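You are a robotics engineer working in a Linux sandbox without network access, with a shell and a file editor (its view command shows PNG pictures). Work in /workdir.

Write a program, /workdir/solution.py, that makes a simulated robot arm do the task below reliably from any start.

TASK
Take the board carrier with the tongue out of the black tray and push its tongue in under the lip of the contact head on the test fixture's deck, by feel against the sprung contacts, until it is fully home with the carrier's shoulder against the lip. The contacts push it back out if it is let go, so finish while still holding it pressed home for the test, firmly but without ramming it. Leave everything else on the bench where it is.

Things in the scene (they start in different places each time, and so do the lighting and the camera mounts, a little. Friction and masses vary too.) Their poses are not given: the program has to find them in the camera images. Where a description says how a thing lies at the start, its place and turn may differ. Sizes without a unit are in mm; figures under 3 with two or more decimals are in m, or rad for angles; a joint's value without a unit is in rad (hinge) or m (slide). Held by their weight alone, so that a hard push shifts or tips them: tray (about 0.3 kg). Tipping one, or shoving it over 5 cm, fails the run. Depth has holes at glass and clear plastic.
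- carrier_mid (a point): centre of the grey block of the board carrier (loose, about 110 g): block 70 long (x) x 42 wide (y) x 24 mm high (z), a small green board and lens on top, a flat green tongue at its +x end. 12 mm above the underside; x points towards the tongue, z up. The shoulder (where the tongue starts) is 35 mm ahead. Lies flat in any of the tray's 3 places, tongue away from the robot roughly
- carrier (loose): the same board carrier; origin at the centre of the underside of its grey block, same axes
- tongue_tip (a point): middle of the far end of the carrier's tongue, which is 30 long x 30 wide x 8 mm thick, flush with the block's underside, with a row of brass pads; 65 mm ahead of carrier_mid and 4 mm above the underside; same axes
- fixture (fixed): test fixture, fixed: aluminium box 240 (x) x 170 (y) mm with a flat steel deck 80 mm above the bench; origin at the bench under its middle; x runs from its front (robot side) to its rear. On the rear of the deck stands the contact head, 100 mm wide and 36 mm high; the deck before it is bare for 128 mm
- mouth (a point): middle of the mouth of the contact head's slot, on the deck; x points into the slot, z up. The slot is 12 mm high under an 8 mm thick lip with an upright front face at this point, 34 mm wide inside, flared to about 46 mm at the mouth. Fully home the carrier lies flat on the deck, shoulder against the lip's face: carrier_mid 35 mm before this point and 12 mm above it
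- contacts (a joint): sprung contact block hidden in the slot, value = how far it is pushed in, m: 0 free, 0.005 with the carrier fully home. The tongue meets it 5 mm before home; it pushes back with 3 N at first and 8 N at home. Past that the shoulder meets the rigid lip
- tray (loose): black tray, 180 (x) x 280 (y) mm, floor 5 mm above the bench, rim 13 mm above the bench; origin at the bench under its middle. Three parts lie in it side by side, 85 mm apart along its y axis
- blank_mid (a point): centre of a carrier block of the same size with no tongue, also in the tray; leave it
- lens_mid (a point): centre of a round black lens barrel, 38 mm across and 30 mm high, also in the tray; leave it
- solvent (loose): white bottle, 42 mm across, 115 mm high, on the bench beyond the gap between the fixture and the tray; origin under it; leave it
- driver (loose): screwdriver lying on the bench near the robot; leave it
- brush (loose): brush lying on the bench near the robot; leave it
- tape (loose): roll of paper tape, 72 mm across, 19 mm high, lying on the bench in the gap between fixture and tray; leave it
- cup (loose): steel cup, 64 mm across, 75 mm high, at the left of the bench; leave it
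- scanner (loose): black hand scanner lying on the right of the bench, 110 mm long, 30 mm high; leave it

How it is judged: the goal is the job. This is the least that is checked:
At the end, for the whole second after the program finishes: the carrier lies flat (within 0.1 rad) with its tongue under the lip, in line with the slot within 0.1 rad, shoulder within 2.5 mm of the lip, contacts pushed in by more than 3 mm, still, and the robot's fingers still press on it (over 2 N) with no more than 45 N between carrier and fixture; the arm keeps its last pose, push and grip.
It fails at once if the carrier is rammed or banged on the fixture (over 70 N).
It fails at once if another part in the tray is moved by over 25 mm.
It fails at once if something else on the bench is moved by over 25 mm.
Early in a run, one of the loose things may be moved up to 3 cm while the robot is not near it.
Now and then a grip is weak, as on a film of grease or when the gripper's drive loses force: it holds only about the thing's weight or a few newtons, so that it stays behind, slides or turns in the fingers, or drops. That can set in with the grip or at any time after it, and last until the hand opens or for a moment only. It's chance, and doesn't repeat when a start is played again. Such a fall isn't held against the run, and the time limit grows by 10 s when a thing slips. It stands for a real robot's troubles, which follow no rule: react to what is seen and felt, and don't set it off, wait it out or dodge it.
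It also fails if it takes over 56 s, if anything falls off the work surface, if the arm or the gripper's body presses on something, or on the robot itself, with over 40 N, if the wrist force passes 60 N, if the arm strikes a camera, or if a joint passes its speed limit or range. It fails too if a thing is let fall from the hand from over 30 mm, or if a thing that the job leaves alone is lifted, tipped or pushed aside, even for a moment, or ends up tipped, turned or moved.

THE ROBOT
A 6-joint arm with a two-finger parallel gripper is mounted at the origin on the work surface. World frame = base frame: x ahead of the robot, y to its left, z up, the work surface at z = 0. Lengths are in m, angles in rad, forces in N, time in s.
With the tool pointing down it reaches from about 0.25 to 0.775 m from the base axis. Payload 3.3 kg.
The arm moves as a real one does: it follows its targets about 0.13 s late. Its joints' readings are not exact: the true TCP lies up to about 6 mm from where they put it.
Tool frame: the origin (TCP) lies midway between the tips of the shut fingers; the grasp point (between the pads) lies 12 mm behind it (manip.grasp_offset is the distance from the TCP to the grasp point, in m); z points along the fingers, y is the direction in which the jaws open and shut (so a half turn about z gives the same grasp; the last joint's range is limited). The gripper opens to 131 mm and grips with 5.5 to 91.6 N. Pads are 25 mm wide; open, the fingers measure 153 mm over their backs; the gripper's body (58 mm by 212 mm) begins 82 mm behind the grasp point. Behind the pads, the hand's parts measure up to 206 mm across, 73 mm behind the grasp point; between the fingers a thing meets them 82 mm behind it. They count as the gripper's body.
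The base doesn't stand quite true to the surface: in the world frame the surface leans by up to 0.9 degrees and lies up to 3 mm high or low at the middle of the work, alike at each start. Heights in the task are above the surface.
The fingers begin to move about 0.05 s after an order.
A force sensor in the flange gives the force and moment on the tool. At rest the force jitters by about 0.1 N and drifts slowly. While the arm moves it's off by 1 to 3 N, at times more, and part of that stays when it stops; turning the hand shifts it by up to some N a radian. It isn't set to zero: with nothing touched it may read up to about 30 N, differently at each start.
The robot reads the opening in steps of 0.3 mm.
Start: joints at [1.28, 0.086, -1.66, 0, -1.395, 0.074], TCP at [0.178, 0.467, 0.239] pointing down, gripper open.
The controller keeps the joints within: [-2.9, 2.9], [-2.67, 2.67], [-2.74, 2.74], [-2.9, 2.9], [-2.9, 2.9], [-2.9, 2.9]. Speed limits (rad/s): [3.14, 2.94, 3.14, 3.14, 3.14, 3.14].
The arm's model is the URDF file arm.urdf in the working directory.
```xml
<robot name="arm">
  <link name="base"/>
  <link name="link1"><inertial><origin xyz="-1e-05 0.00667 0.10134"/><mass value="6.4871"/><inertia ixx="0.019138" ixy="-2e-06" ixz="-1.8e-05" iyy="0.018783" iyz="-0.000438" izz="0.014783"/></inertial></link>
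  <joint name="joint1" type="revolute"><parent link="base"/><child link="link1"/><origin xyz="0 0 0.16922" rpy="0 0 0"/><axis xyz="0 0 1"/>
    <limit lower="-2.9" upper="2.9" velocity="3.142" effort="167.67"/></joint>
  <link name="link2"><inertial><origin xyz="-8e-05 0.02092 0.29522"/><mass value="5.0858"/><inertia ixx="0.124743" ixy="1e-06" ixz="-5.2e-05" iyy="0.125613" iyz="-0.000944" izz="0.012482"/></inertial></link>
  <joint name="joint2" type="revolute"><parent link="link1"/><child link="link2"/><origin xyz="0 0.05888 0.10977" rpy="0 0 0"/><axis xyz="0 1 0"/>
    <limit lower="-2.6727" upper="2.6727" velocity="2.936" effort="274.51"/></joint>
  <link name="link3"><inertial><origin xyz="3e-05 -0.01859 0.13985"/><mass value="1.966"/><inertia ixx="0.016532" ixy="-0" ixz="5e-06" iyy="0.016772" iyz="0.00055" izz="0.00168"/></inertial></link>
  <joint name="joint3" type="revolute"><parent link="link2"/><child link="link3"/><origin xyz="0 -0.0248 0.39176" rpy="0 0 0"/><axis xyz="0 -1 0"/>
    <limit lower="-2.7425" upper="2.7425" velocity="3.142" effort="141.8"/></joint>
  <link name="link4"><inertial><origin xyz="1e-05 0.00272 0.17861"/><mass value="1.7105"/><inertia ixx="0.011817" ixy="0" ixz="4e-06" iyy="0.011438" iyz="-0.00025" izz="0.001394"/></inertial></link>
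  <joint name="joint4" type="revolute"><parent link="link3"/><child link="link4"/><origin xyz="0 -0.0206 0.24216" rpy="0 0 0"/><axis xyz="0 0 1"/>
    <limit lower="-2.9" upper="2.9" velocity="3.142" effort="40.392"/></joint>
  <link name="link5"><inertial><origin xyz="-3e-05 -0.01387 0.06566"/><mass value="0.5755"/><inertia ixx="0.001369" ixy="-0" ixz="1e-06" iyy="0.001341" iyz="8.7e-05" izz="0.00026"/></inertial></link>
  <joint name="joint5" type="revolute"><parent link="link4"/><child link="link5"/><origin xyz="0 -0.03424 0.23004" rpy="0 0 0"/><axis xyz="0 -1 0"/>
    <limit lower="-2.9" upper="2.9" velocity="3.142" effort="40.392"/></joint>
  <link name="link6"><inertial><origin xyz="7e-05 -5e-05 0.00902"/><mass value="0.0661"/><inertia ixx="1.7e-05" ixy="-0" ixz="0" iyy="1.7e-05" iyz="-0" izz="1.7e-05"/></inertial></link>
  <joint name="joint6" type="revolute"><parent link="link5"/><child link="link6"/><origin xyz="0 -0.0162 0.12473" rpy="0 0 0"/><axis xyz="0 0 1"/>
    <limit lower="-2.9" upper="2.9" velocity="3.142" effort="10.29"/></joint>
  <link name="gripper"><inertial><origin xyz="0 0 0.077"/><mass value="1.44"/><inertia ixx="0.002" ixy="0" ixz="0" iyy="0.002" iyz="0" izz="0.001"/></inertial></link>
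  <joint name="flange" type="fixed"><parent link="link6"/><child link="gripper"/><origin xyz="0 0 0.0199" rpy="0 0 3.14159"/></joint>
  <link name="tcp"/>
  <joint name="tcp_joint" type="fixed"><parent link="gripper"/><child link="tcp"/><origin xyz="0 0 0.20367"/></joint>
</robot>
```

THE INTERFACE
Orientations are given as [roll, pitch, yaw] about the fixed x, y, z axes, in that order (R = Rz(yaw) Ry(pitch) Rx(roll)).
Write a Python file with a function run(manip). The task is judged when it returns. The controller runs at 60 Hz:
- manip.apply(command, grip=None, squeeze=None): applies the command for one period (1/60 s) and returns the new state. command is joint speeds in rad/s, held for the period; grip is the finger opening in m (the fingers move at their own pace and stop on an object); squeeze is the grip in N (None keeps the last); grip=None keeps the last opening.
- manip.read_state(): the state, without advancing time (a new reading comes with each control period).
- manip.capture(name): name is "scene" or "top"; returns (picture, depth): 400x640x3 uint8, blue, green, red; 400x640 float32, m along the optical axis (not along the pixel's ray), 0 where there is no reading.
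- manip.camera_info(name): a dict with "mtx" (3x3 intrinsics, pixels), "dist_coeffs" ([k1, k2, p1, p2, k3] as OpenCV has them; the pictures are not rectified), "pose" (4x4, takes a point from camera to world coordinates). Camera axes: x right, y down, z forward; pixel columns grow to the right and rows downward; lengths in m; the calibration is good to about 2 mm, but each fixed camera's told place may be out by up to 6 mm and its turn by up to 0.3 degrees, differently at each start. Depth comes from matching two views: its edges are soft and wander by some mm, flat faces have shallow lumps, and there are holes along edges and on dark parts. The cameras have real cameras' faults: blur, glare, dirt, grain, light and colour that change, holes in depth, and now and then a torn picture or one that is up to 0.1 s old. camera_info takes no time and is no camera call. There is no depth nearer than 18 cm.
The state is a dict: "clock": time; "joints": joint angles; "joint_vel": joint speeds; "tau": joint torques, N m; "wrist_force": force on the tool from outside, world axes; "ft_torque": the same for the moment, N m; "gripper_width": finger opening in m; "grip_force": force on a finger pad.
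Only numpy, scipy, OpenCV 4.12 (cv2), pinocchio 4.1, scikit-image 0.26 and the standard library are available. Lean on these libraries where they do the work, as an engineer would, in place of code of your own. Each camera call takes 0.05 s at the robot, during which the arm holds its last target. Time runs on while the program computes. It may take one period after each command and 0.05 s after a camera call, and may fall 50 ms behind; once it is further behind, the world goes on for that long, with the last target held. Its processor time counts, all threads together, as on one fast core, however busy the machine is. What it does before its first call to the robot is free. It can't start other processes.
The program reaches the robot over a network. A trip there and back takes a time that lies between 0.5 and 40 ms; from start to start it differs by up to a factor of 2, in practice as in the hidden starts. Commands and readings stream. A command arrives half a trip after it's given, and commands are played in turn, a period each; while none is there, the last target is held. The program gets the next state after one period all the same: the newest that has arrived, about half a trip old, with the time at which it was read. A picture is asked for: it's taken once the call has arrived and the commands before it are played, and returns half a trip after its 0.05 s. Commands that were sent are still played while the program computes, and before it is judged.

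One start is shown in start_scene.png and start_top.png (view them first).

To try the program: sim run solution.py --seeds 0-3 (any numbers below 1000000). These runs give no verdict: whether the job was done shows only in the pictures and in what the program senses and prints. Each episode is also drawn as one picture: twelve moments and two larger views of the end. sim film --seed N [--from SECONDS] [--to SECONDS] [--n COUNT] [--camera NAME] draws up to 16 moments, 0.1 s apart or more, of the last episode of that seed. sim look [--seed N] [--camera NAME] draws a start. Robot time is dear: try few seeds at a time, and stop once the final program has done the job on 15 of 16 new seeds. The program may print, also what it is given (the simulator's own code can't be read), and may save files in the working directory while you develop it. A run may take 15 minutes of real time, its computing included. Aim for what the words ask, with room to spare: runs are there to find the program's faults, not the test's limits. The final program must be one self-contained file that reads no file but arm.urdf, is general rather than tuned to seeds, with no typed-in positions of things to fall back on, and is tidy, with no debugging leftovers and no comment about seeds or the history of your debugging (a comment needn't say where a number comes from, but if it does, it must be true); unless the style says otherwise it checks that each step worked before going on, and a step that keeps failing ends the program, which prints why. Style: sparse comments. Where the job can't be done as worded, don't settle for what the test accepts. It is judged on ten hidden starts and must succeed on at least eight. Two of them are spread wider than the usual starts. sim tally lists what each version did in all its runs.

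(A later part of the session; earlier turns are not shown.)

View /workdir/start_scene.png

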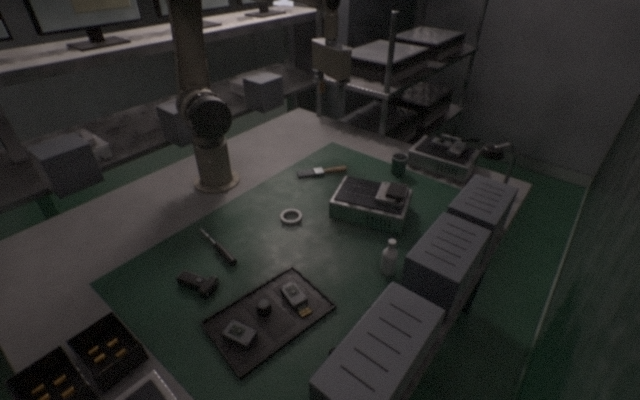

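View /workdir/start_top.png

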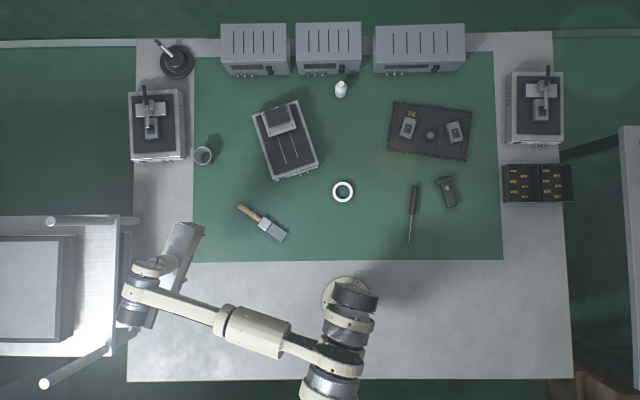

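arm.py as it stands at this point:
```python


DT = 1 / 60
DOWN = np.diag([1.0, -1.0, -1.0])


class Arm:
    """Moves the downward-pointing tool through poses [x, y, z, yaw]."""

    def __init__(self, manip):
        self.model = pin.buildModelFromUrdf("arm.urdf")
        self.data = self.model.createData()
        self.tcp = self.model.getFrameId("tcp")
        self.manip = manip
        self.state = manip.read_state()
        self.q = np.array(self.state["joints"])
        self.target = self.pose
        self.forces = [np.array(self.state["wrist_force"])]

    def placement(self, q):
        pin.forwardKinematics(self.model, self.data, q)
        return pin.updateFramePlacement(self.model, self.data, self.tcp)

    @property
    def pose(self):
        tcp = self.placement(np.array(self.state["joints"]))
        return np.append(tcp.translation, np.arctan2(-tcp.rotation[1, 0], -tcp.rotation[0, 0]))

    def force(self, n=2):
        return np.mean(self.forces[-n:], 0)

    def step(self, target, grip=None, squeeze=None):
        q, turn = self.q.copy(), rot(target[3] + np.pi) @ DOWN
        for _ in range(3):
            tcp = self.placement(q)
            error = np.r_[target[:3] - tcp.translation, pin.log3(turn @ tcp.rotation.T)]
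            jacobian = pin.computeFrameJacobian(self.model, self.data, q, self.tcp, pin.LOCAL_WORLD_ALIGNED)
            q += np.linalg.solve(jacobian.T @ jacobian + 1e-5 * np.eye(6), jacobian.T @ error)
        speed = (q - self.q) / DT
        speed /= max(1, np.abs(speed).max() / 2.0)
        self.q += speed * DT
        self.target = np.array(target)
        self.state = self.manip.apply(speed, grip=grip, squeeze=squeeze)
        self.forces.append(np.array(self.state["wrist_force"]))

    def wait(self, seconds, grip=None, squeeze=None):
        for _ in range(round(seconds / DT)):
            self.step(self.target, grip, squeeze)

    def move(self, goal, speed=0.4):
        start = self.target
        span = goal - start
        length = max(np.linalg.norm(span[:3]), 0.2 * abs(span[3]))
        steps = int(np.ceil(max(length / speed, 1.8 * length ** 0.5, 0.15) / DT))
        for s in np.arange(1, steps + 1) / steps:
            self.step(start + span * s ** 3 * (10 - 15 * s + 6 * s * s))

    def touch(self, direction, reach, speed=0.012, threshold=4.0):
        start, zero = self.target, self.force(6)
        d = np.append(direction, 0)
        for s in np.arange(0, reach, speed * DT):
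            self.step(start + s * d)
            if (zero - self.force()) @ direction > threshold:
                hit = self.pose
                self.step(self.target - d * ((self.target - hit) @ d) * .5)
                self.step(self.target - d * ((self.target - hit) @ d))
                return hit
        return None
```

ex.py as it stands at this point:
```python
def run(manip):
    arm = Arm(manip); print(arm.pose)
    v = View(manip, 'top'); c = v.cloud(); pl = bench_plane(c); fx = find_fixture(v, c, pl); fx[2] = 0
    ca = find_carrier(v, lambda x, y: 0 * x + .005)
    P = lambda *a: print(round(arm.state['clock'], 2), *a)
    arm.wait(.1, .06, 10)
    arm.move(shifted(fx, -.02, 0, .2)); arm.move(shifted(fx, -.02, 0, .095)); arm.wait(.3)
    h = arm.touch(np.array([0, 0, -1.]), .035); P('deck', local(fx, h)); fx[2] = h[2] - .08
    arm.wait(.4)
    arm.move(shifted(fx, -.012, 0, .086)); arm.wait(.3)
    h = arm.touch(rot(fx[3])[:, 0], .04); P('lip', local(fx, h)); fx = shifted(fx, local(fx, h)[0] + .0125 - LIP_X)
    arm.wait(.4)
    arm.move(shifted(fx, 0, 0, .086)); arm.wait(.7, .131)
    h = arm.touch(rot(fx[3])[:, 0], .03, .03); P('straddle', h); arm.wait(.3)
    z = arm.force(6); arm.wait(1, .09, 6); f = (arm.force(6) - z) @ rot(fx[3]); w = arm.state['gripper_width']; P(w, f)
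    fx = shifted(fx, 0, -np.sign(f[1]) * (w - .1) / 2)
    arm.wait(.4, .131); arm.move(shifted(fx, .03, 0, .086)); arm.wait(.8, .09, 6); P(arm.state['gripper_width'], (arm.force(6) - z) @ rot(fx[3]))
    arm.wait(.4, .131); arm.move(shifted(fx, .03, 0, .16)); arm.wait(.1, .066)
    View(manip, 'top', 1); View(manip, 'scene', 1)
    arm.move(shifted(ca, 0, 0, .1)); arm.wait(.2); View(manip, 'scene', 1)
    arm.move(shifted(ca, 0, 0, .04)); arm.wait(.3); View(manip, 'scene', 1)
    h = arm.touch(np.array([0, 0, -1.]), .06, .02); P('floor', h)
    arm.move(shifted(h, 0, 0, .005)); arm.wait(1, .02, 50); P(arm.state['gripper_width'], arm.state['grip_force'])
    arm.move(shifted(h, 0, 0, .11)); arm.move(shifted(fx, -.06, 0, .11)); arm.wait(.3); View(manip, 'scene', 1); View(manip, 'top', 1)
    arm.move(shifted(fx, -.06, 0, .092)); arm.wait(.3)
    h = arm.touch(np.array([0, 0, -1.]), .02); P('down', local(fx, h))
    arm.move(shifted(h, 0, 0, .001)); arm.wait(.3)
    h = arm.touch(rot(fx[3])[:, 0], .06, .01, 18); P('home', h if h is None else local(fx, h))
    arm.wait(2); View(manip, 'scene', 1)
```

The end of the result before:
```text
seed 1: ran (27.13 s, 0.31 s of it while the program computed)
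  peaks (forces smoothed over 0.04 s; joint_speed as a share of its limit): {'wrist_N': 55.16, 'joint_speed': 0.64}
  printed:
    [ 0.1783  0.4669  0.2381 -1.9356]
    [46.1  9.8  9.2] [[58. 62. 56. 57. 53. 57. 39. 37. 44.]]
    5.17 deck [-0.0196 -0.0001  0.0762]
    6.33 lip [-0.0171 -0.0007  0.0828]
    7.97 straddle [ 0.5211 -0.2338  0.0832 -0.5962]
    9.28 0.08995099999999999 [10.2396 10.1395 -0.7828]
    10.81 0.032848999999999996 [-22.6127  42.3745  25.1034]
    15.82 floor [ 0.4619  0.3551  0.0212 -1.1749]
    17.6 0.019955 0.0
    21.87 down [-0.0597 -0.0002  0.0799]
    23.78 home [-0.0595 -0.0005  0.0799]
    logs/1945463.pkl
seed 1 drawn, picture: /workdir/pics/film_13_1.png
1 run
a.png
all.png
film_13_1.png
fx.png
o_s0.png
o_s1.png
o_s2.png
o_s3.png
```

```bash
cd /workdir; sed -i 's/np.arctan2(-tcp.rotation\[1, 0\], -tcp.rotation\[0, 0\])/np.arctan2(tcp.rotation[1, 0], tcp.rotation[0, 0])/; s/rot(target\[3\] + np.pi)/rot(target[3])/' arm.py
python3 - <<'E'
s=open('arm.py').read()
s=s.replace("        speed = (q - self.q) / DT\n","""        if np.any(np.abs(q) > self.model.upperPositionLimit - 0.03):
            raise Failure("the move would take a joint past its range")
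        speed = (q - self.q) / DT
""")
open('arm.py','w').write(s)
E
cat vis.py arm.py ex.py log.py > dev.py; sim run dev.py --seeds 1 --film
cat > pl.py <<'E'
import pickle,sys,glob,os,numpy as np,cv2,pinocchio as pin
f=sys.argv[1] if len(sys.argv)>1 and sys.argv[1]!='-' else max(glob.glob('logs/*'),key=os.path.getmtime)
L=pickle.load(open(f,'rb'));R=L['rows']
m=pin.buildModelFromUrdf('arm.urdf');d=m.createData();fid=m.getFrameId('tcp')
def fk(q):
    pin.framesForwardKinematics(m,d,q);T=d.oMf[fid];return np.r_[T.translation,np.arctan2(T.rotation[1,0],T.rotation[0,0])]
t=np.array([r[2]['clock'] for r in R]);q=np.array([r[2]['joints'] for r in R]);qc=q[0]+np.cumsum([r[0] for r in R],0)/60
P=np.array([fk(x) for x in q]);C=np.array([fk(x) for x in qc]);F=np.array([r[2]['wrist_force'] for r in R]);F-=F[0]
T=np.array([r[2]['ft_torque'] for r in R]);T-=T[0]
W=np.array([r[2]['gripper_width'] for r in R]);G=np.array([r[2]['grip_force'] for r in R])
a,b=(float(sys.argv[2]),float(sys.argv[3])) if len(sys.argv)>3 else (0,t[-1])
k=(t>=a)&(t<=b)
def panel(Y,name,lim=None):
    Y=Y[k].reshape(k.sum(),-1);im=np.full((260,1800,3),255,np.uint8);lo,hi=lim or (Y.min(),Y.max()+1e-6)
    for s in np.arange(np.ceil(a),b):
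        x=int((s-a)/(b-a)*1799);cv2.line(im,(x,0),(x,259),(225,225,225));cv2.putText(im,'%d'%s,(x,255),0,.4,(0,0,0))
    for v in np.linspace(lo,hi,5):
        y=int(245-(v-lo)/(hi-lo)*230);cv2.line(im,(0,y),(1799,y),(225,225,225));cv2.putText(im,'%.2f'%v,(0,y),0,.4,(0,0,0))
    for j in range(Y.shape[1]):
        cv2.polylines(im,[np.c_[(t[k]-a)/(b-a)*1799,np.clip(245-(Y[:,j]-lo)/(hi-lo)*230,0,259)].astype(np.int32)],0,[(0,0,255),(0,160,0),(255,0,0)][j],1,cv2.LINE_AA)
    cv2.putText(im,name,(80,14),0,.5,(0,0,0));return im
cv2.imwrite('pics/p.png',np.vstack([panel(F,'F'),panel(F,'F',(-6,6)),panel(T,'T'),panel((C-P)[:,:3]*1e3,'cmd-meas mm',(-4,4)),panel((P[:,:3]-P[k][-1,:3])*1e3,'pos',(-60,60)),panel(np.c_[W*1e3,G],'w,g')]))
E
python3 pl.py
```

View /workdir/pics/p.png

```text
seed 1: stopped at 13.37 s: the force at the wrist passed 60 N (13.37 s, 0.16 s of it while the program computed)
  peaks (forces smoothed over 0.04 s; joint_speed as a share of its limit): {'wrist_N': 60.15, 'joint_speed': 0.63}
  printed:
    [0.1783 0.4669 0.2381 1.206 ]
    [46.1  9.8  9.2] [[58. 62. 56. 57. 53. 57. 39. 37. 44.]]
    5.03 deck [-0.0197 -0.0002  0.0762]
    7.74 lip [ 0.0077 -0.0003  0.0864]
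    10.01 straddle None
    11.31 0.12034399999999999 [  1.6502 -11.8944  -8.8504]
    12.69 0.13108899999999998 [  6.3728 -27.6939 -17.6058]
    logs/1950290.pkl
seed 1 drawn, picture: /workdir/pics/film_14_1.png
1 run
```

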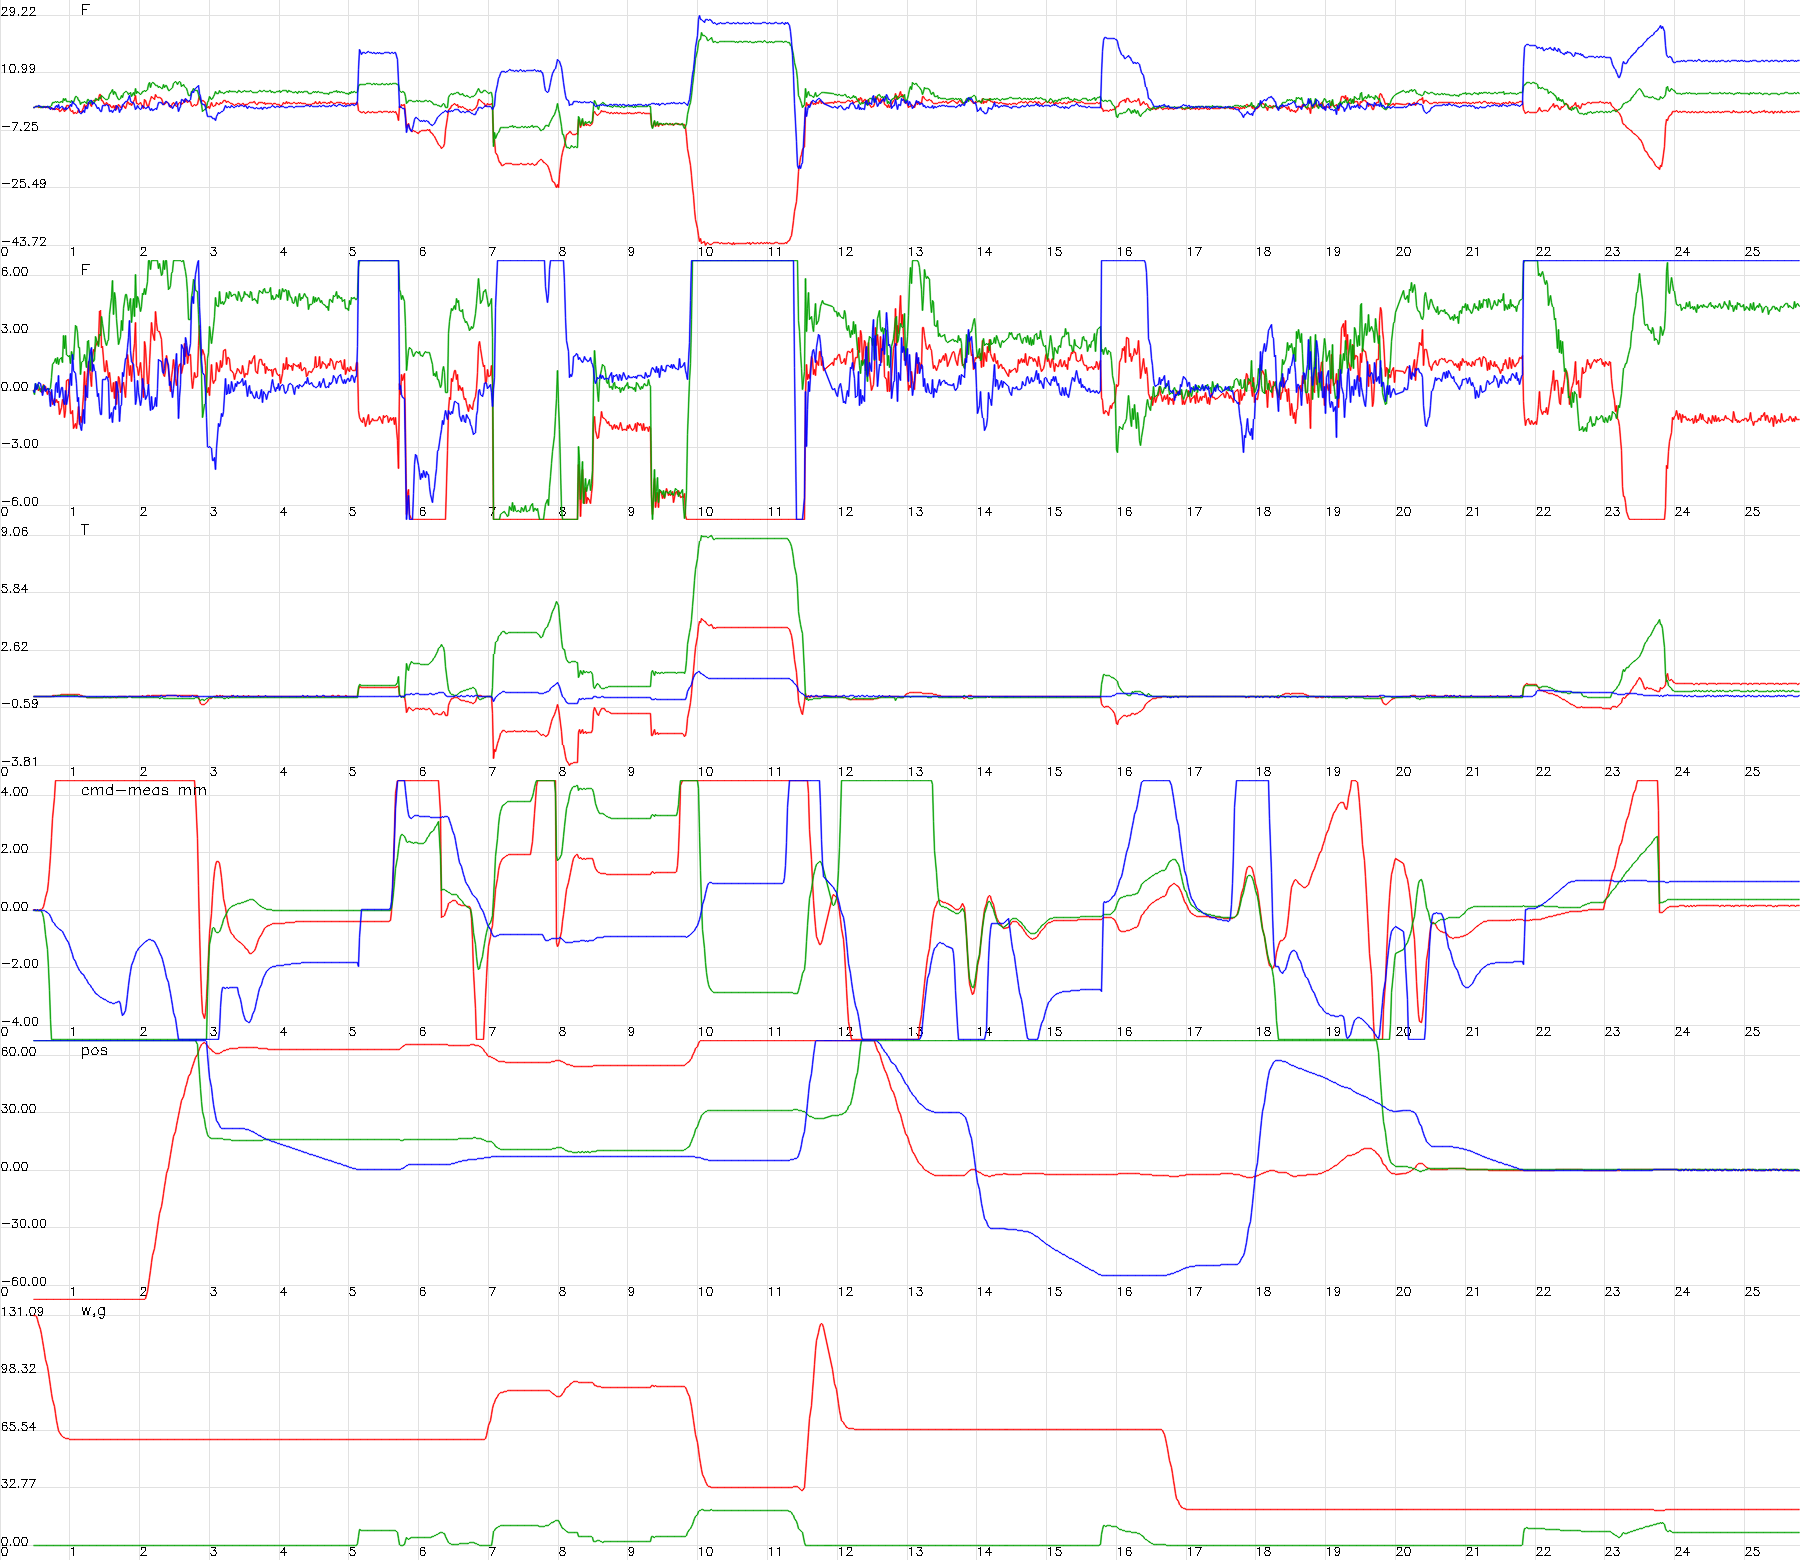

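```bash
cd /workdir; ls -la logs; sim film --seed 1 --from 9 --to 13.3 --n 8
```

View /workdir/pics/film_14_1.png

```text
total 18204
drwxr-xr-x 2 agent agent     4096 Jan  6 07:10 .
drwxr-xr-x 5 agent agent     4096 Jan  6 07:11 ..
-rw-r--r-- 1 agent agent 18629865 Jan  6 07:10 1945463.pkl
picture: /workdir/pics/part_0_1.png
```

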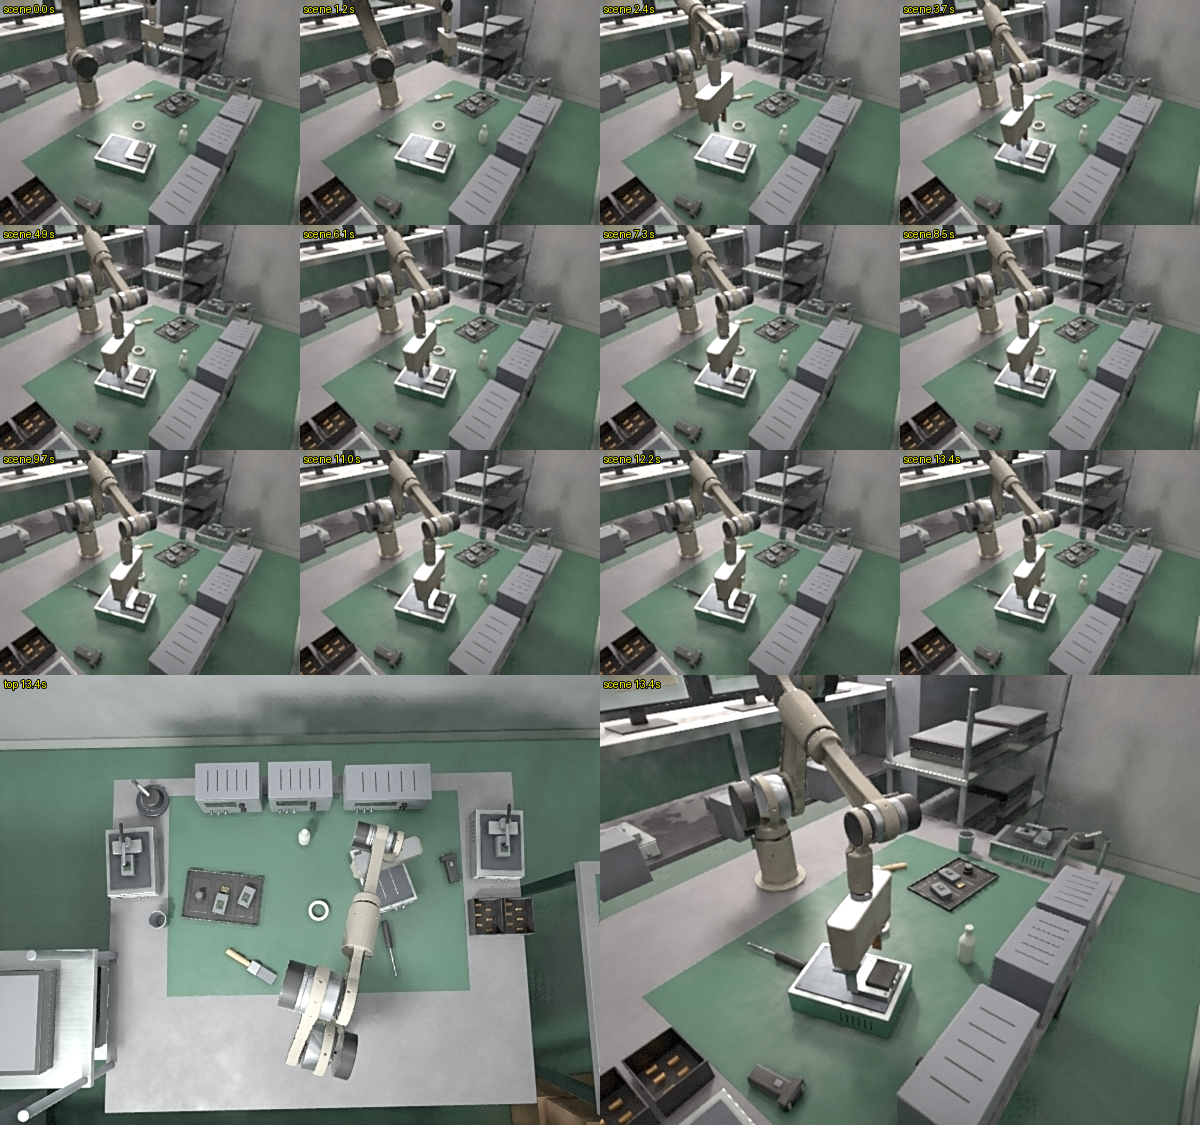

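```bash
cd /workdir; python3 - <<'E'
s=open('arm.py').read()
s=s.replace("""        self.forces.append(np.array(self.state["wrist_force"]))
""","""        self.forces.append(np.array(self.state["wrist_force"]))
        if np.linalg.norm(self.force() - self.forces[0]) > 42:
            raise Failure("unexpected force on the hand")
""")
open('arm.py','w').write(s)
s=open('ex.py').read()
s=s.replace("fx = shifted(fx, 0, -np.sign(f[1]) * (w - .1) / 2)","print(local(fx, arm.pose)); fx = shifted(fx, 0, local(fx, arm.pose)[1] + np.sign(f[1]) * (w - .1) / 2)")
s=s.replace("arm.wait(1, .09, 6)","arm.wait(.7, .09, 6)")
s=s.replace("""    h = arm.touch(rot(fx[3])[:, 0], .06, .01, 18); P('home', h if h is None else local(fx, h))
    arm.wait(2)""","""    z = arm.force(6)
    for i in range(400):
        arm.step(shifted(arm.target, .01 * DT))
        if ((z - arm.force()) @ rot(fx[3]))[0] > 18: break
    P('home', local(fx, arm.pose))
    arm.wait(2)""").replace("arm.move(shifted(h, 0, 0, .001)); arm.wait(.3)","arm.move(shifted(h, 0, 0, .002)); arm.wait(1)")
open('ex.py','w').write(s)
E
cat vis.py arm.py ex.py log.py > dev.py; sim run dev.py --seeds 1; python3 pl.py
```

View /workdir/pics/p.png

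```text
seed 1: ran (32.77 s, 0.11 s of it while the program computed)
  peaks (forces smoothed over 0.04 s; joint_speed as a share of its limit): {'wrist_N': 27.38, 'joint_speed': 0.64}
  printed:
    [0.1783 0.4669 0.2381 1.206 ]
    [46.1  9.8  9.2] [[58. 62. 56. 57. 53. 57. 39. 37. 44.]]
    4.97 deck [-0.0197 -0.0002  0.0762]
    7.69 lip [ 0.0077 -0.0003  0.0864]
    9.96 straddle None
    10.96 0.12034399999999999 [  1.7849 -11.9964  -9.0687]
    [ 0.0298 -0.0004  0.0863]
    12.36 0.10008199999999999 [ 6.9907 -4.9341 -6.167 ]
    18.57 floor [ 0.4619  0.3552 -0.0026 -0.2638]
    19.72 0.042366 49.07188098557526
    23.92 down [-0.0597 -0.0002  0.081 ]
    29.42 home [-0.0222  0.0011  0.082 ]
    logs/1961937.pkl
seed 1 drawn, picture: /workdir/pics/film_15_1.png
1 run
```

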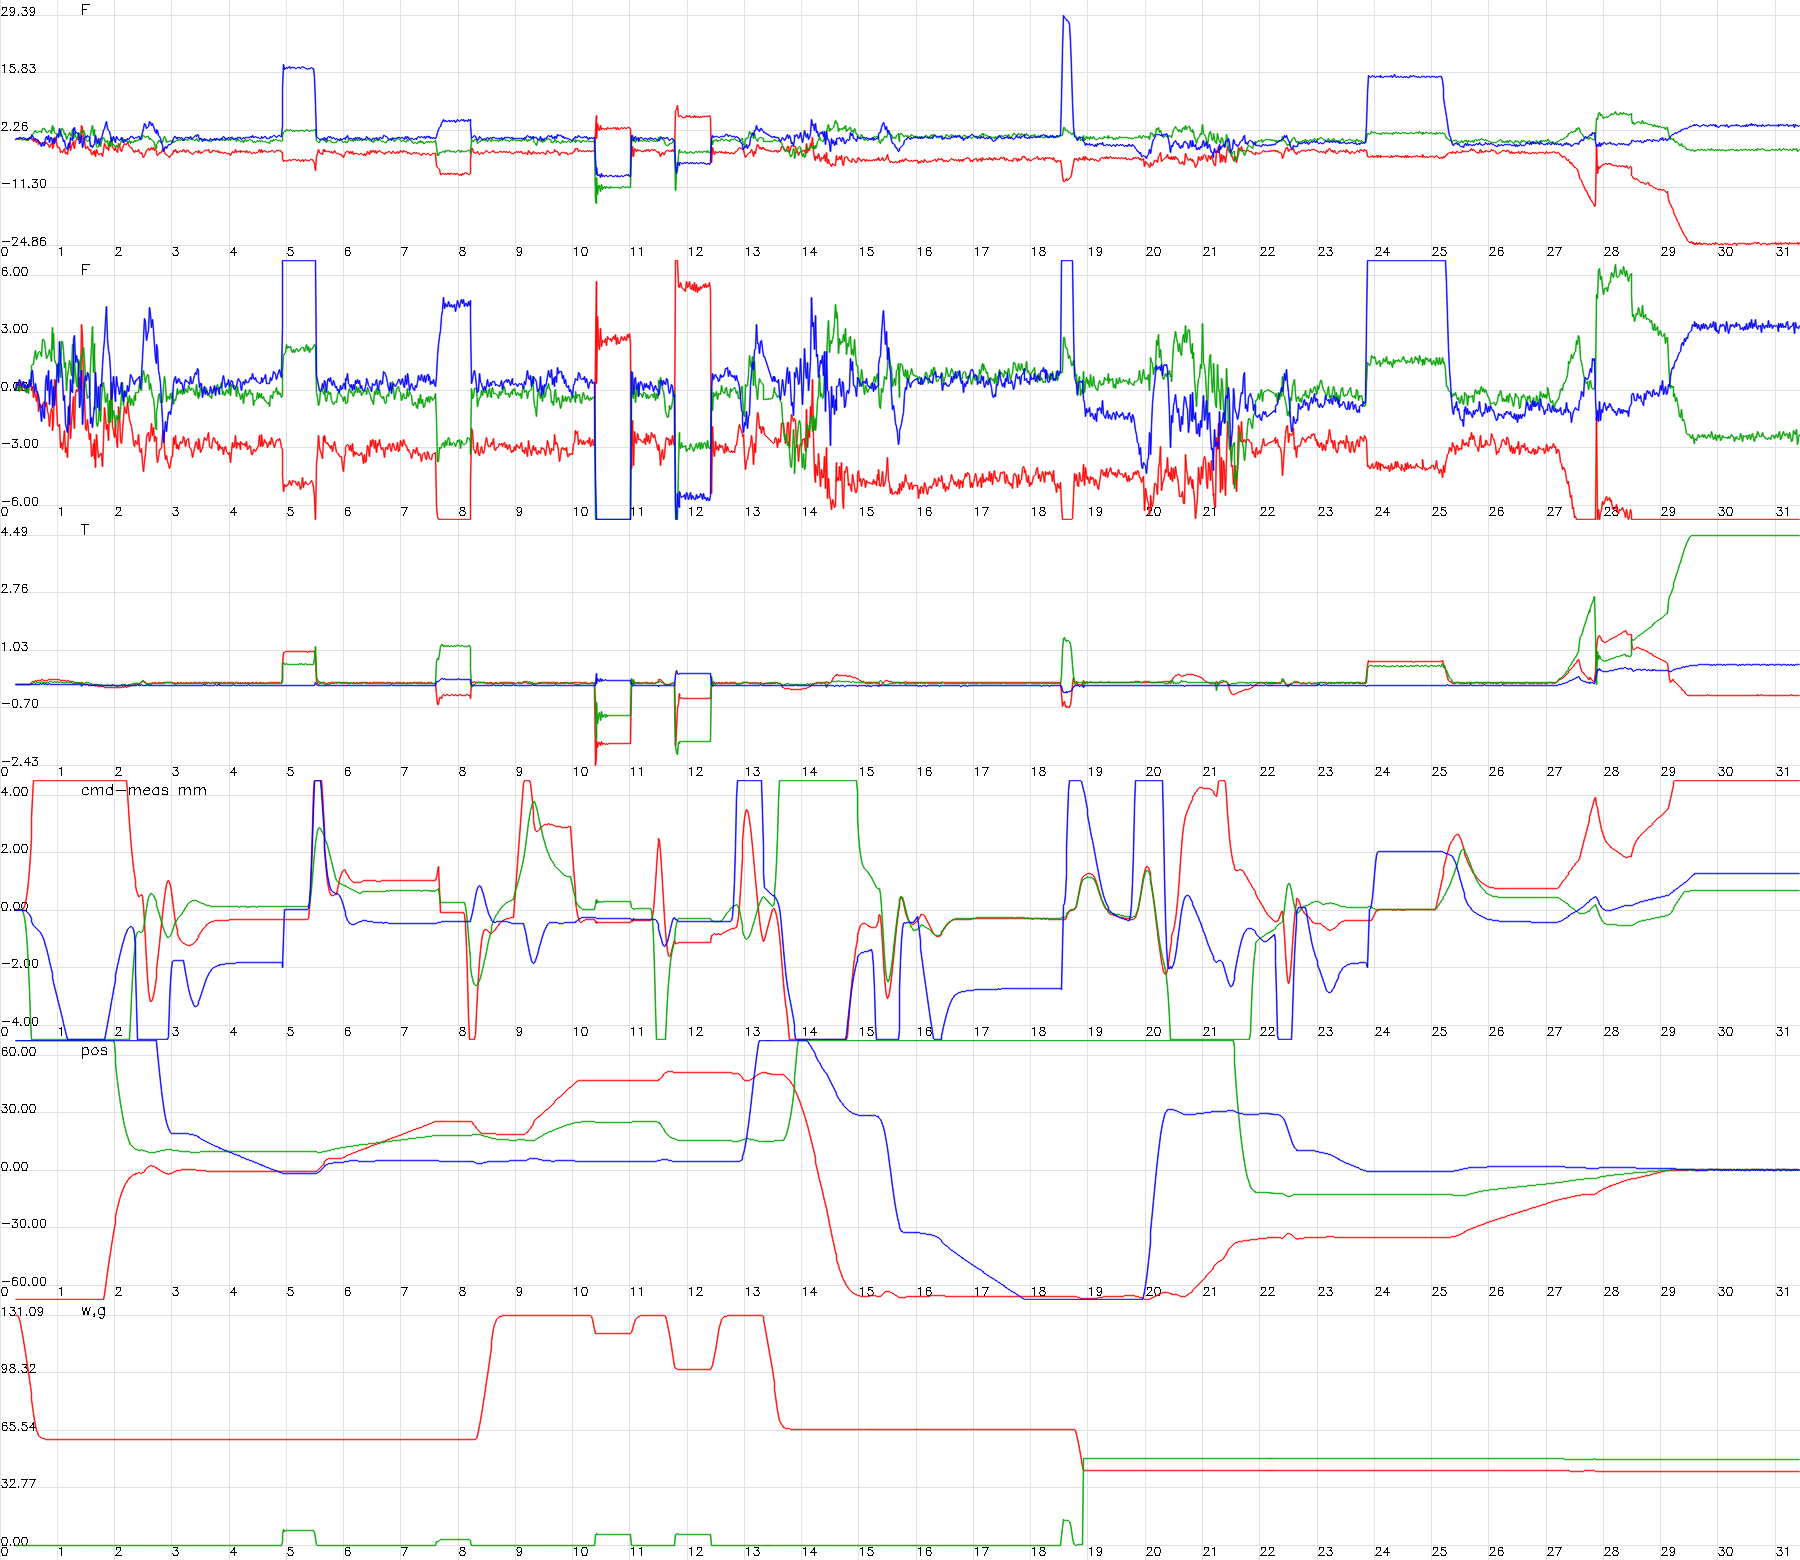

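```bash
cd /workdir; cat > tb.py <<'E'
import sys
a0,b0,yaw,st=map(float,sys.argv[2:6]);sys.argv=sys.argv[:2]
exec(open('pl.py').read().split("a,b=")[0])
np.set_printoptions(precision=1,suppress=True,linewidth=200,floatmode='fixed')
k=np.where((t>=a0)&(t<=b0))[0];yaw=P[k[0],3]
Rz=pin.rpy.rpyToMatrix(0,0,yaw)
for i in k[::int(st)]:
    pin.framesForwardKinematics(m,d,q[i]);Rm=Rz.T@d.oMf[fid].rotation@np.diag([1,-1,-1])
    print('%.2f'%t[i],(P[i,:3]-P[k[-1],:3])@Rz*1e3,(C[i,:3]-P[i,:3])@Rz*1e3,'F',F[i]@Rz,'T',T[i]@Rz*10,'rpy',pin.log3(Rm)*1e3,'%.1f %.1f'%(W[i]*1e3,G[i]))
E
python3 tb.py - 23.6 30 0 6
```

View /workdir/pics/film_15_1.png

```text
23.60 [-37.5  -1.3   2.5] [-0.3  0.2 -1.9] F [-2.7  0.6 -0.7] T [ 0.5  0.3 -0.3] rpy [-0.5 -0.8 -0.0] 42.4 49.1
23.70 [-37.5  -1.3   1.3] [-0.3  0.2 -1.8] F [-2.5  0.8 -1.2] T [ 0.6  0.2 -0.3] rpy [-0.5 -0.8  0.0] 42.4 49.1
23.80 [-37.5  -1.3   0.1] [-0.3  0.2 -1.8] F [-2.6  0.3 -0.8] T [ 0.5  0.3 -0.4] rpy [-0.5 -0.8  0.0] 42.4 49.1
23.90 [-37.5  -1.3  -0.8] [-0.3  0.2 -1.0] F [-3.3  2.5 15.0] T [ 8.4  2.9 -0.3] rpy [-0.5 -0.7  0.0] 42.4 49.0
24.00 [-37.5  -1.3  -0.8] [-0.1  0.1  1.2] F [-3.3  2.9 15.0] T [ 8.2  3.1 -0.4] rpy [-0.5 -0.7  0.0] 42.4 49.0
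24.10 [-37.5  -1.3  -0.8] [0.0 0.0 2.0] F [-3.6  2.4 15.0] T [ 8.2  3.2 -0.3] rpy [-0.5 -0.7  0.0] 42.4 49.0
24.20 [-37.5  -1.3  -0.8] [0.0 0.0 2.0] F [-3.3  2.7 15.0] T [ 8.1  3.1 -0.3] rpy [-0.5 -0.7  0.0] 42.4 49.0
24.30 [-37.5  -1.3  -0.8] [0.0 0.0 2.0] F [-3.2  2.5 15.2] T [ 8.2  3.1 -0.3] rpy [-0.5 -0.7  0.0] 42.4 49.0
24.40 [-37.5  -1.3  -0.8] [0.0 0.0 2.0] F [-3.1  2.6 14.8] T [ 8.1  3.1 -0.4] rpy [-0.5 -0.7  0.0] 42.4 49.0
24.50 [-37.5  -1.3  -0.8] [0.0 0.0 2.0] F [-3.3  2.8 14.7] T [ 8.2  3.0 -0.3] rpy [-0.5 -0.7  0.0] 42.4 49.0
24.60 [-37.5  -1.3  -0.8] [0.0 0.0 2.0] F [-3.4  2.7 14.7] T [ 8.2  3.1 -0.4] rpy [-0.5 -0.7  0.0] 42.4 49.0
24.70 [-37.5  -1.3  -0.8] [0.0 0.0 2.0] F [-3.4  2.7 14.9] T [ 8.1  3.1 -0.3] rpy [-0.5 -0.7  0.0] 42.4 49.0
24.80 [-37.5  -1.3  -0.8] [0.0 0.0 2.0] F [-3.4  2.8 14.7] T [ 8.2  3.1 -0.3] rpy [-0.5 -0.7  0.0] 42.4 49.0
24.90 [-37.5  -1.3  -0.8] [0.0 0.0 2.0] F [-3.5  2.9 14.5] T [ 8.1  3.1 -0.4] rpy [-0.5 -0.7  0.0] 42.4 49.0
25.00 [-37.5  -1.3  -0.8] [0.0 0.0 2.0] F [-3.3  2.5 14.9] T [ 8.2  3.1 -0.4] rpy [-0.5 -0.7  0.0] 42.4 49.0
25.10 [-37.5  -1.3  -0.8] [0.3 0.0 2.0] F [-3.4  2.6 14.7] T [ 8.1  3.2 -0.4] rpy [-0.5 -0.7  0.0] 42.4 49.0
25.20 [-37.5  -1.3  -0.8] [1.3 0.0 2.0] F [-3.5  2.6 12.0] T [ 7.6  3.2 -0.3] rpy [-0.4 -0.7  0.0] 42.4 49.1
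25.30 [-37.4  -1.4  -0.7] [2.3 0.1 1.9] F [-3.2  1.0  2.2] T [ 2.0  2.1 -0.2] rpy [-0.5 -0.8  0.0] 42.4 49.1
25.40 [-37.0  -1.7  -0.5] [2.8 0.4 1.7] F [-2.9  0.6 -0.9] T [ 0.5  0.3 -0.3] rpy [-0.5 -0.8 -1.6] 42.4 49.1
25.50 [-36.1  -2.4   0.2] [3.0 1.1 1.0] F [-3.1  0.4 -1.5] T [ 0.4  0.5 -0.3] rpy [-0.3 -0.6 -3.1] 42.4 49.1
25.60 [-34.5  -2.6   0.9] [2.4 1.3 0.4] F [-2.8  0.6 -0.9] T [ 0.4  0.2 -0.3] rpy [-0.6 -0.9 -2.9] 42.4 49.1
25.70 [-32.9  -2.3   1.2] [1.8 1.0 0.0] F [-2.2  0.3 -1.3] T [ 0.5  0.3 -0.3] rpy [-0.6 -1.0 -1.9] 42.4 49.1
25.80 [-31.5  -1.9   1.4] [ 1.4  0.6 -0.1] F [-2.9  0.8 -1.1] T [ 0.5  0.3 -0.3] rpy [-0.6 -0.9 -1.0] 42.4 49.1
25.90 [-30.2  -1.7   1.5] [ 1.1  0.4 -0.3] F [-2.8  1.0 -1.2] T [ 0.5  0.3 -0.3] rpy [-0.6 -0.9 -0.4] 42.4 49.1
26.00 [-29.1  -1.5   1.6] [ 0.9  0.3 -0.3] F [-2.8  0.5 -0.8] T [ 0.5  0.3 -0.4] rpy [-0.5 -0.9 -0.1] 42.4 49.1
26.10 [-28.0  -1.5   1.6] [ 0.9  0.2 -0.4] F [-2.7  0.2 -1.3] T [ 0.5  0.3 -0.4] rpy [-0.5 -0.8 -0.0] 42.4 49.1
26.20 [-27.0  -1.5   1.6] [ 0.9  0.2 -0.4] F [-2.9  0.9 -1.3] T [ 0.5  0.4 -0.3] rpy [-0.5 -0.8 -0.0] 42.4 49.1
26.30 [-26.0  -1.5   1.7] [ 0.8  0.2 -0.4] F [-2.9  0.3 -1.1] T [ 0.5  0.3 -0.3] rpy [-0.5 -0.8 -0.0] 42.4 49.1
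26.40 [-25.0  -1.5   1.7] [ 0.8  0.2 -0.4] F [-2.8  0.5 -1.4] T [ 0.4  0.4 -0.4] rpy [-0.5 -0.8 -0.0] 42.4 49.1
26.50 [-24.0  -1.5   1.7] [ 0.9  0.2 -0.4] F [-3.0  0.6 -1.7] T [ 0.5  0.4 -0.4] rpy [-0.5 -0.8 -0.0] 42.4 49.1
26.60 [-23.0  -1.5   1.7] [ 0.9  0.2 -0.4] F [-2.9  0.7 -1.3] T [ 0.5  0.4 -0.4] rpy [-0.5 -0.8 -0.0] 42.4 49.1
26.70 [-22.0  -1.5   1.7] [ 0.9  0.2 -0.4] F [-3.2  0.6 -1.0] T [ 0.4  0.3 -0.4] rpy [-0.5 -0.8 -0.0] 42.4 49.1
26.80 [-21.0  -1.5   1.7] [ 0.9  0.2 -0.4] F [-3.5  0.2 -0.6] T [ 0.5  0.3 -0.4] rpy [-0.5 -0.8 -0.0] 42.4 49.1
26.90 [-20.0  -1.5   1.7] [ 0.9  0.2 -0.4] F [-3.0  0.9 -0.5] T [ 0.5  0.4 -0.3] rpy [-0.5 -0.8 -0.0] 42.4 49.1
27.00 [-19.0  -1.5   1.7] [ 0.9  0.2 -0.4] F [-2.8  0.4 -1.0] T [ 0.5  0.4 -0.4] rpy [-0.5 -0.8 -0.0] 42.4 49.1
27.10 [-18.0  -1.5   1.7] [ 0.9  0.2 -0.4] F [-3.1  0.3 -1.2] T [ 0.5  0.3 -0.3] rpy [-0.5 -0.8 -0.1] 42.4 49.1
27.20 [-17.0  -1.5   1.7] [ 0.9  0.2 -0.4] F [-3.1  0.5 -1.0] T [ 1.0  0.7 -0.3] rpy [-0.4 -0.8 -0.0] 42.4 49.1
27.30 [-16.2  -1.2   1.6] [ 1.1 -0.0 -0.3] F [-3.8  1.6 -1.3] T [2.8 2.0 0.2] rpy [ 0.0 -0.2  0.1] 42.4 49.0
27.40 [-15.4  -1.0   1.5] [ 1.3 -0.2 -0.2] F [-4.2  2.9 -1.2] T [5.1 3.5 0.9] rpy [0.5 0.4 0.3] 42.4 49.0
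27.50 [-14.6  -0.8   1.3] [ 1.5 -0.5 -0.1] F [-5.7  3.9 -1.0] T [7.9 5.5 1.6] rpy [1.0 0.9 0.4] 42.1 48.9
27.60 [-13.9  -0.6   1.2] [ 1.8 -0.7  0.0] F [-8.4  4.5 -0.5] T [ 9.2 12.1  1.5] rpy [1.6 1.7 0.4] 42.1 48.9
27.70 [-13.7  -0.3   1.0] [ 2.6 -0.9  0.2] F [-11.4   4.1   0.5] T [ 8.2 17.9  0.6] rpy [ 2.7  3.1 -0.4] 42.4 49.0
27.80 [-13.5  -0.2   0.9] [ 3.3 -1.0  0.4] F [-13.7   4.6   0.9] T [ 8.8 22.2  0.5] rpy [ 3.5  4.5 -0.9] 42.4 49.0
27.90 [-12.5  -0.2   0.9] [ 3.4 -1.1  0.4] F [-6.1  7.0 -1.1] T [15.8  5.1  4.5] rpy [ 3.5  4.9 -0.2] 42.1 48.7
28.00 [-10.4  -0.1   1.2] [ 2.3 -1.2  0.0] F [-4.1  6.6 -0.8] T [14.3  2.7  3.8] rpy [2.6 3.7 1.7] 42.1 48.7
28.10 [-9.1 -0.1  1.3] [ 2.0 -1.2 -0.0] F [-3.6  7.1 -0.7] T [15.0  2.9  4.1] rpy [2.1 3.2 2.1] 42.1 48.7
28.20 [-8.0 -0.1  1.2] [ 1.8 -1.1  0.0] F [-3.9  7.8 -1.2] T [15.9  3.1  4.4] rpy [1.8 2.8 2.2] 42.1 48.7
28.30 [-6.8 -0.2  1.2] [ 1.7 -1.1  0.1] F [-4.0  7.9 -1.2] T [17.1  3.4  4.8] rpy [1.6 2.5 2.4] 42.1 48.7
28.40 [-5.7 -0.2  1.1] [ 1.6 -1.1  0.2] F [-4.0  7.9 -1.2] T [17.5  3.2  4.9] rpy [1.3 2.2 2.6] 42.1 48.7
28.50 [-4.8 -0.2  1.1] [ 1.7 -1.1  0.1] F [-6.5  7.4 -0.3] T [16.0  8.6  4.6] rpy [1.4 2.4 2.5] 42.1 48.7
28.60 [-4.3 -0.1  1.0] [ 2.2 -1.2  0.2] F [-7.6  6.6 -0.2] T [15.0 10.2  4.4] rpy [2.1 3.3 2.0] 42.1 48.7
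28.70 [-3.6 -0.1  0.9] [ 2.5 -1.2  0.3] F [-8.5  6.7 -0.8] T [14.6 11.6  4.4] rpy [2.4 3.7 1.7] 42.1 48.7
28.80 [-2.8 -0.1  0.9] [ 2.6 -1.2  0.4] F [-9.1  6.8 -0.1] T [14.2 13.2  4.2] rpy [2.6 4.0 1.6] 42.1 48.7
28.90 [-2.0 -0.1  0.9] [ 2.8 -1.2  0.4] F [-9.6  6.8 -0.2] T [13.8 14.9  4.3] rpy [2.8 4.3 1.4] 42.1 48.7
29.00 [-1.2 -0.0  0.8] [ 3.0 -1.2  0.5] F [-10.1   6.6   0.2] T [13.3 16.4  4.1] rpy [3.1 4.6 1.2] 42.1 48.7
29.10 [-0.4 -0.0  0.8] [ 3.2 -1.3  0.5] F [-11.0   6.5  -0.3] T [12.9 18.0  4.1] rpy [3.3 5.0 1.0] 42.1 48.7
29.20 [-0.1  0.0  0.6] [ 4.0 -1.3  0.6] F [-15.3   5.1   1.2] T [10.2 26.6  4.1] rpy [4.0 6.3 0.6] 42.1 48.7
29.30 [-0.0  0.0  0.5] [ 4.9 -1.3  0.8] F [-18.5   5.4   1.7] T [10.4 32.3  4.7] rpy [4.6 8.2 0.5] 42.1 48.7
29.40 [-0.0  0.0  0.3] [ 5.9 -1.3  0.9] F [-21.6   5.5   2.3] T [10.5 38.3  5.2] rpy [ 5.1 10.2  0.6] 42.1 48.6
29.50 [0.0 0.0 0.2] [ 6.0 -1.3  1.1] F [-23.8   5.3   3.0] T [10.5 42.9  5.6] rpy [ 5.5 12.1  0.7] 42.1 48.6
29.60 [ 0.0 -0.0  0.0] [ 6.0 -1.3  1.3] F [-24.1   5.2   3.6] T [10.6 43.7  5.8] rpy [ 5.8 12.8  0.6] 42.1 48.6
29.70 [ 0.0  0.0 -0.0] [ 6.0 -1.3  1.3] F [-24.2   5.4   3.1] T [10.7 43.6  5.8] rpy [ 5.9 12.9  0.5] 42.1 48.6
29.80 [-0.0 -0.0 -0.0] [ 6.0 -1.3  1.3] F [-24.1   5.2   3.4] T [10.7 43.6  5.8] rpy [ 5.9 12.9  0.5] 42.1 48.6
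29.90 [ 0.0 -0.0  0.0] [ 6.0 -1.3  1.3] F [-24.1   5.4   3.3] T [10.8 43.7  5.8] rpy [ 5.9 12.9  0.5] 42.1 48.6
30.00 [0.0 0.0 0.0] [ 6.0 -1.3  1.3] F [-24.0   5.3   3.1] T [10.7 43.6  5.9] rpy [ 5.9 12.9  0.5] 42.1 48.6
```

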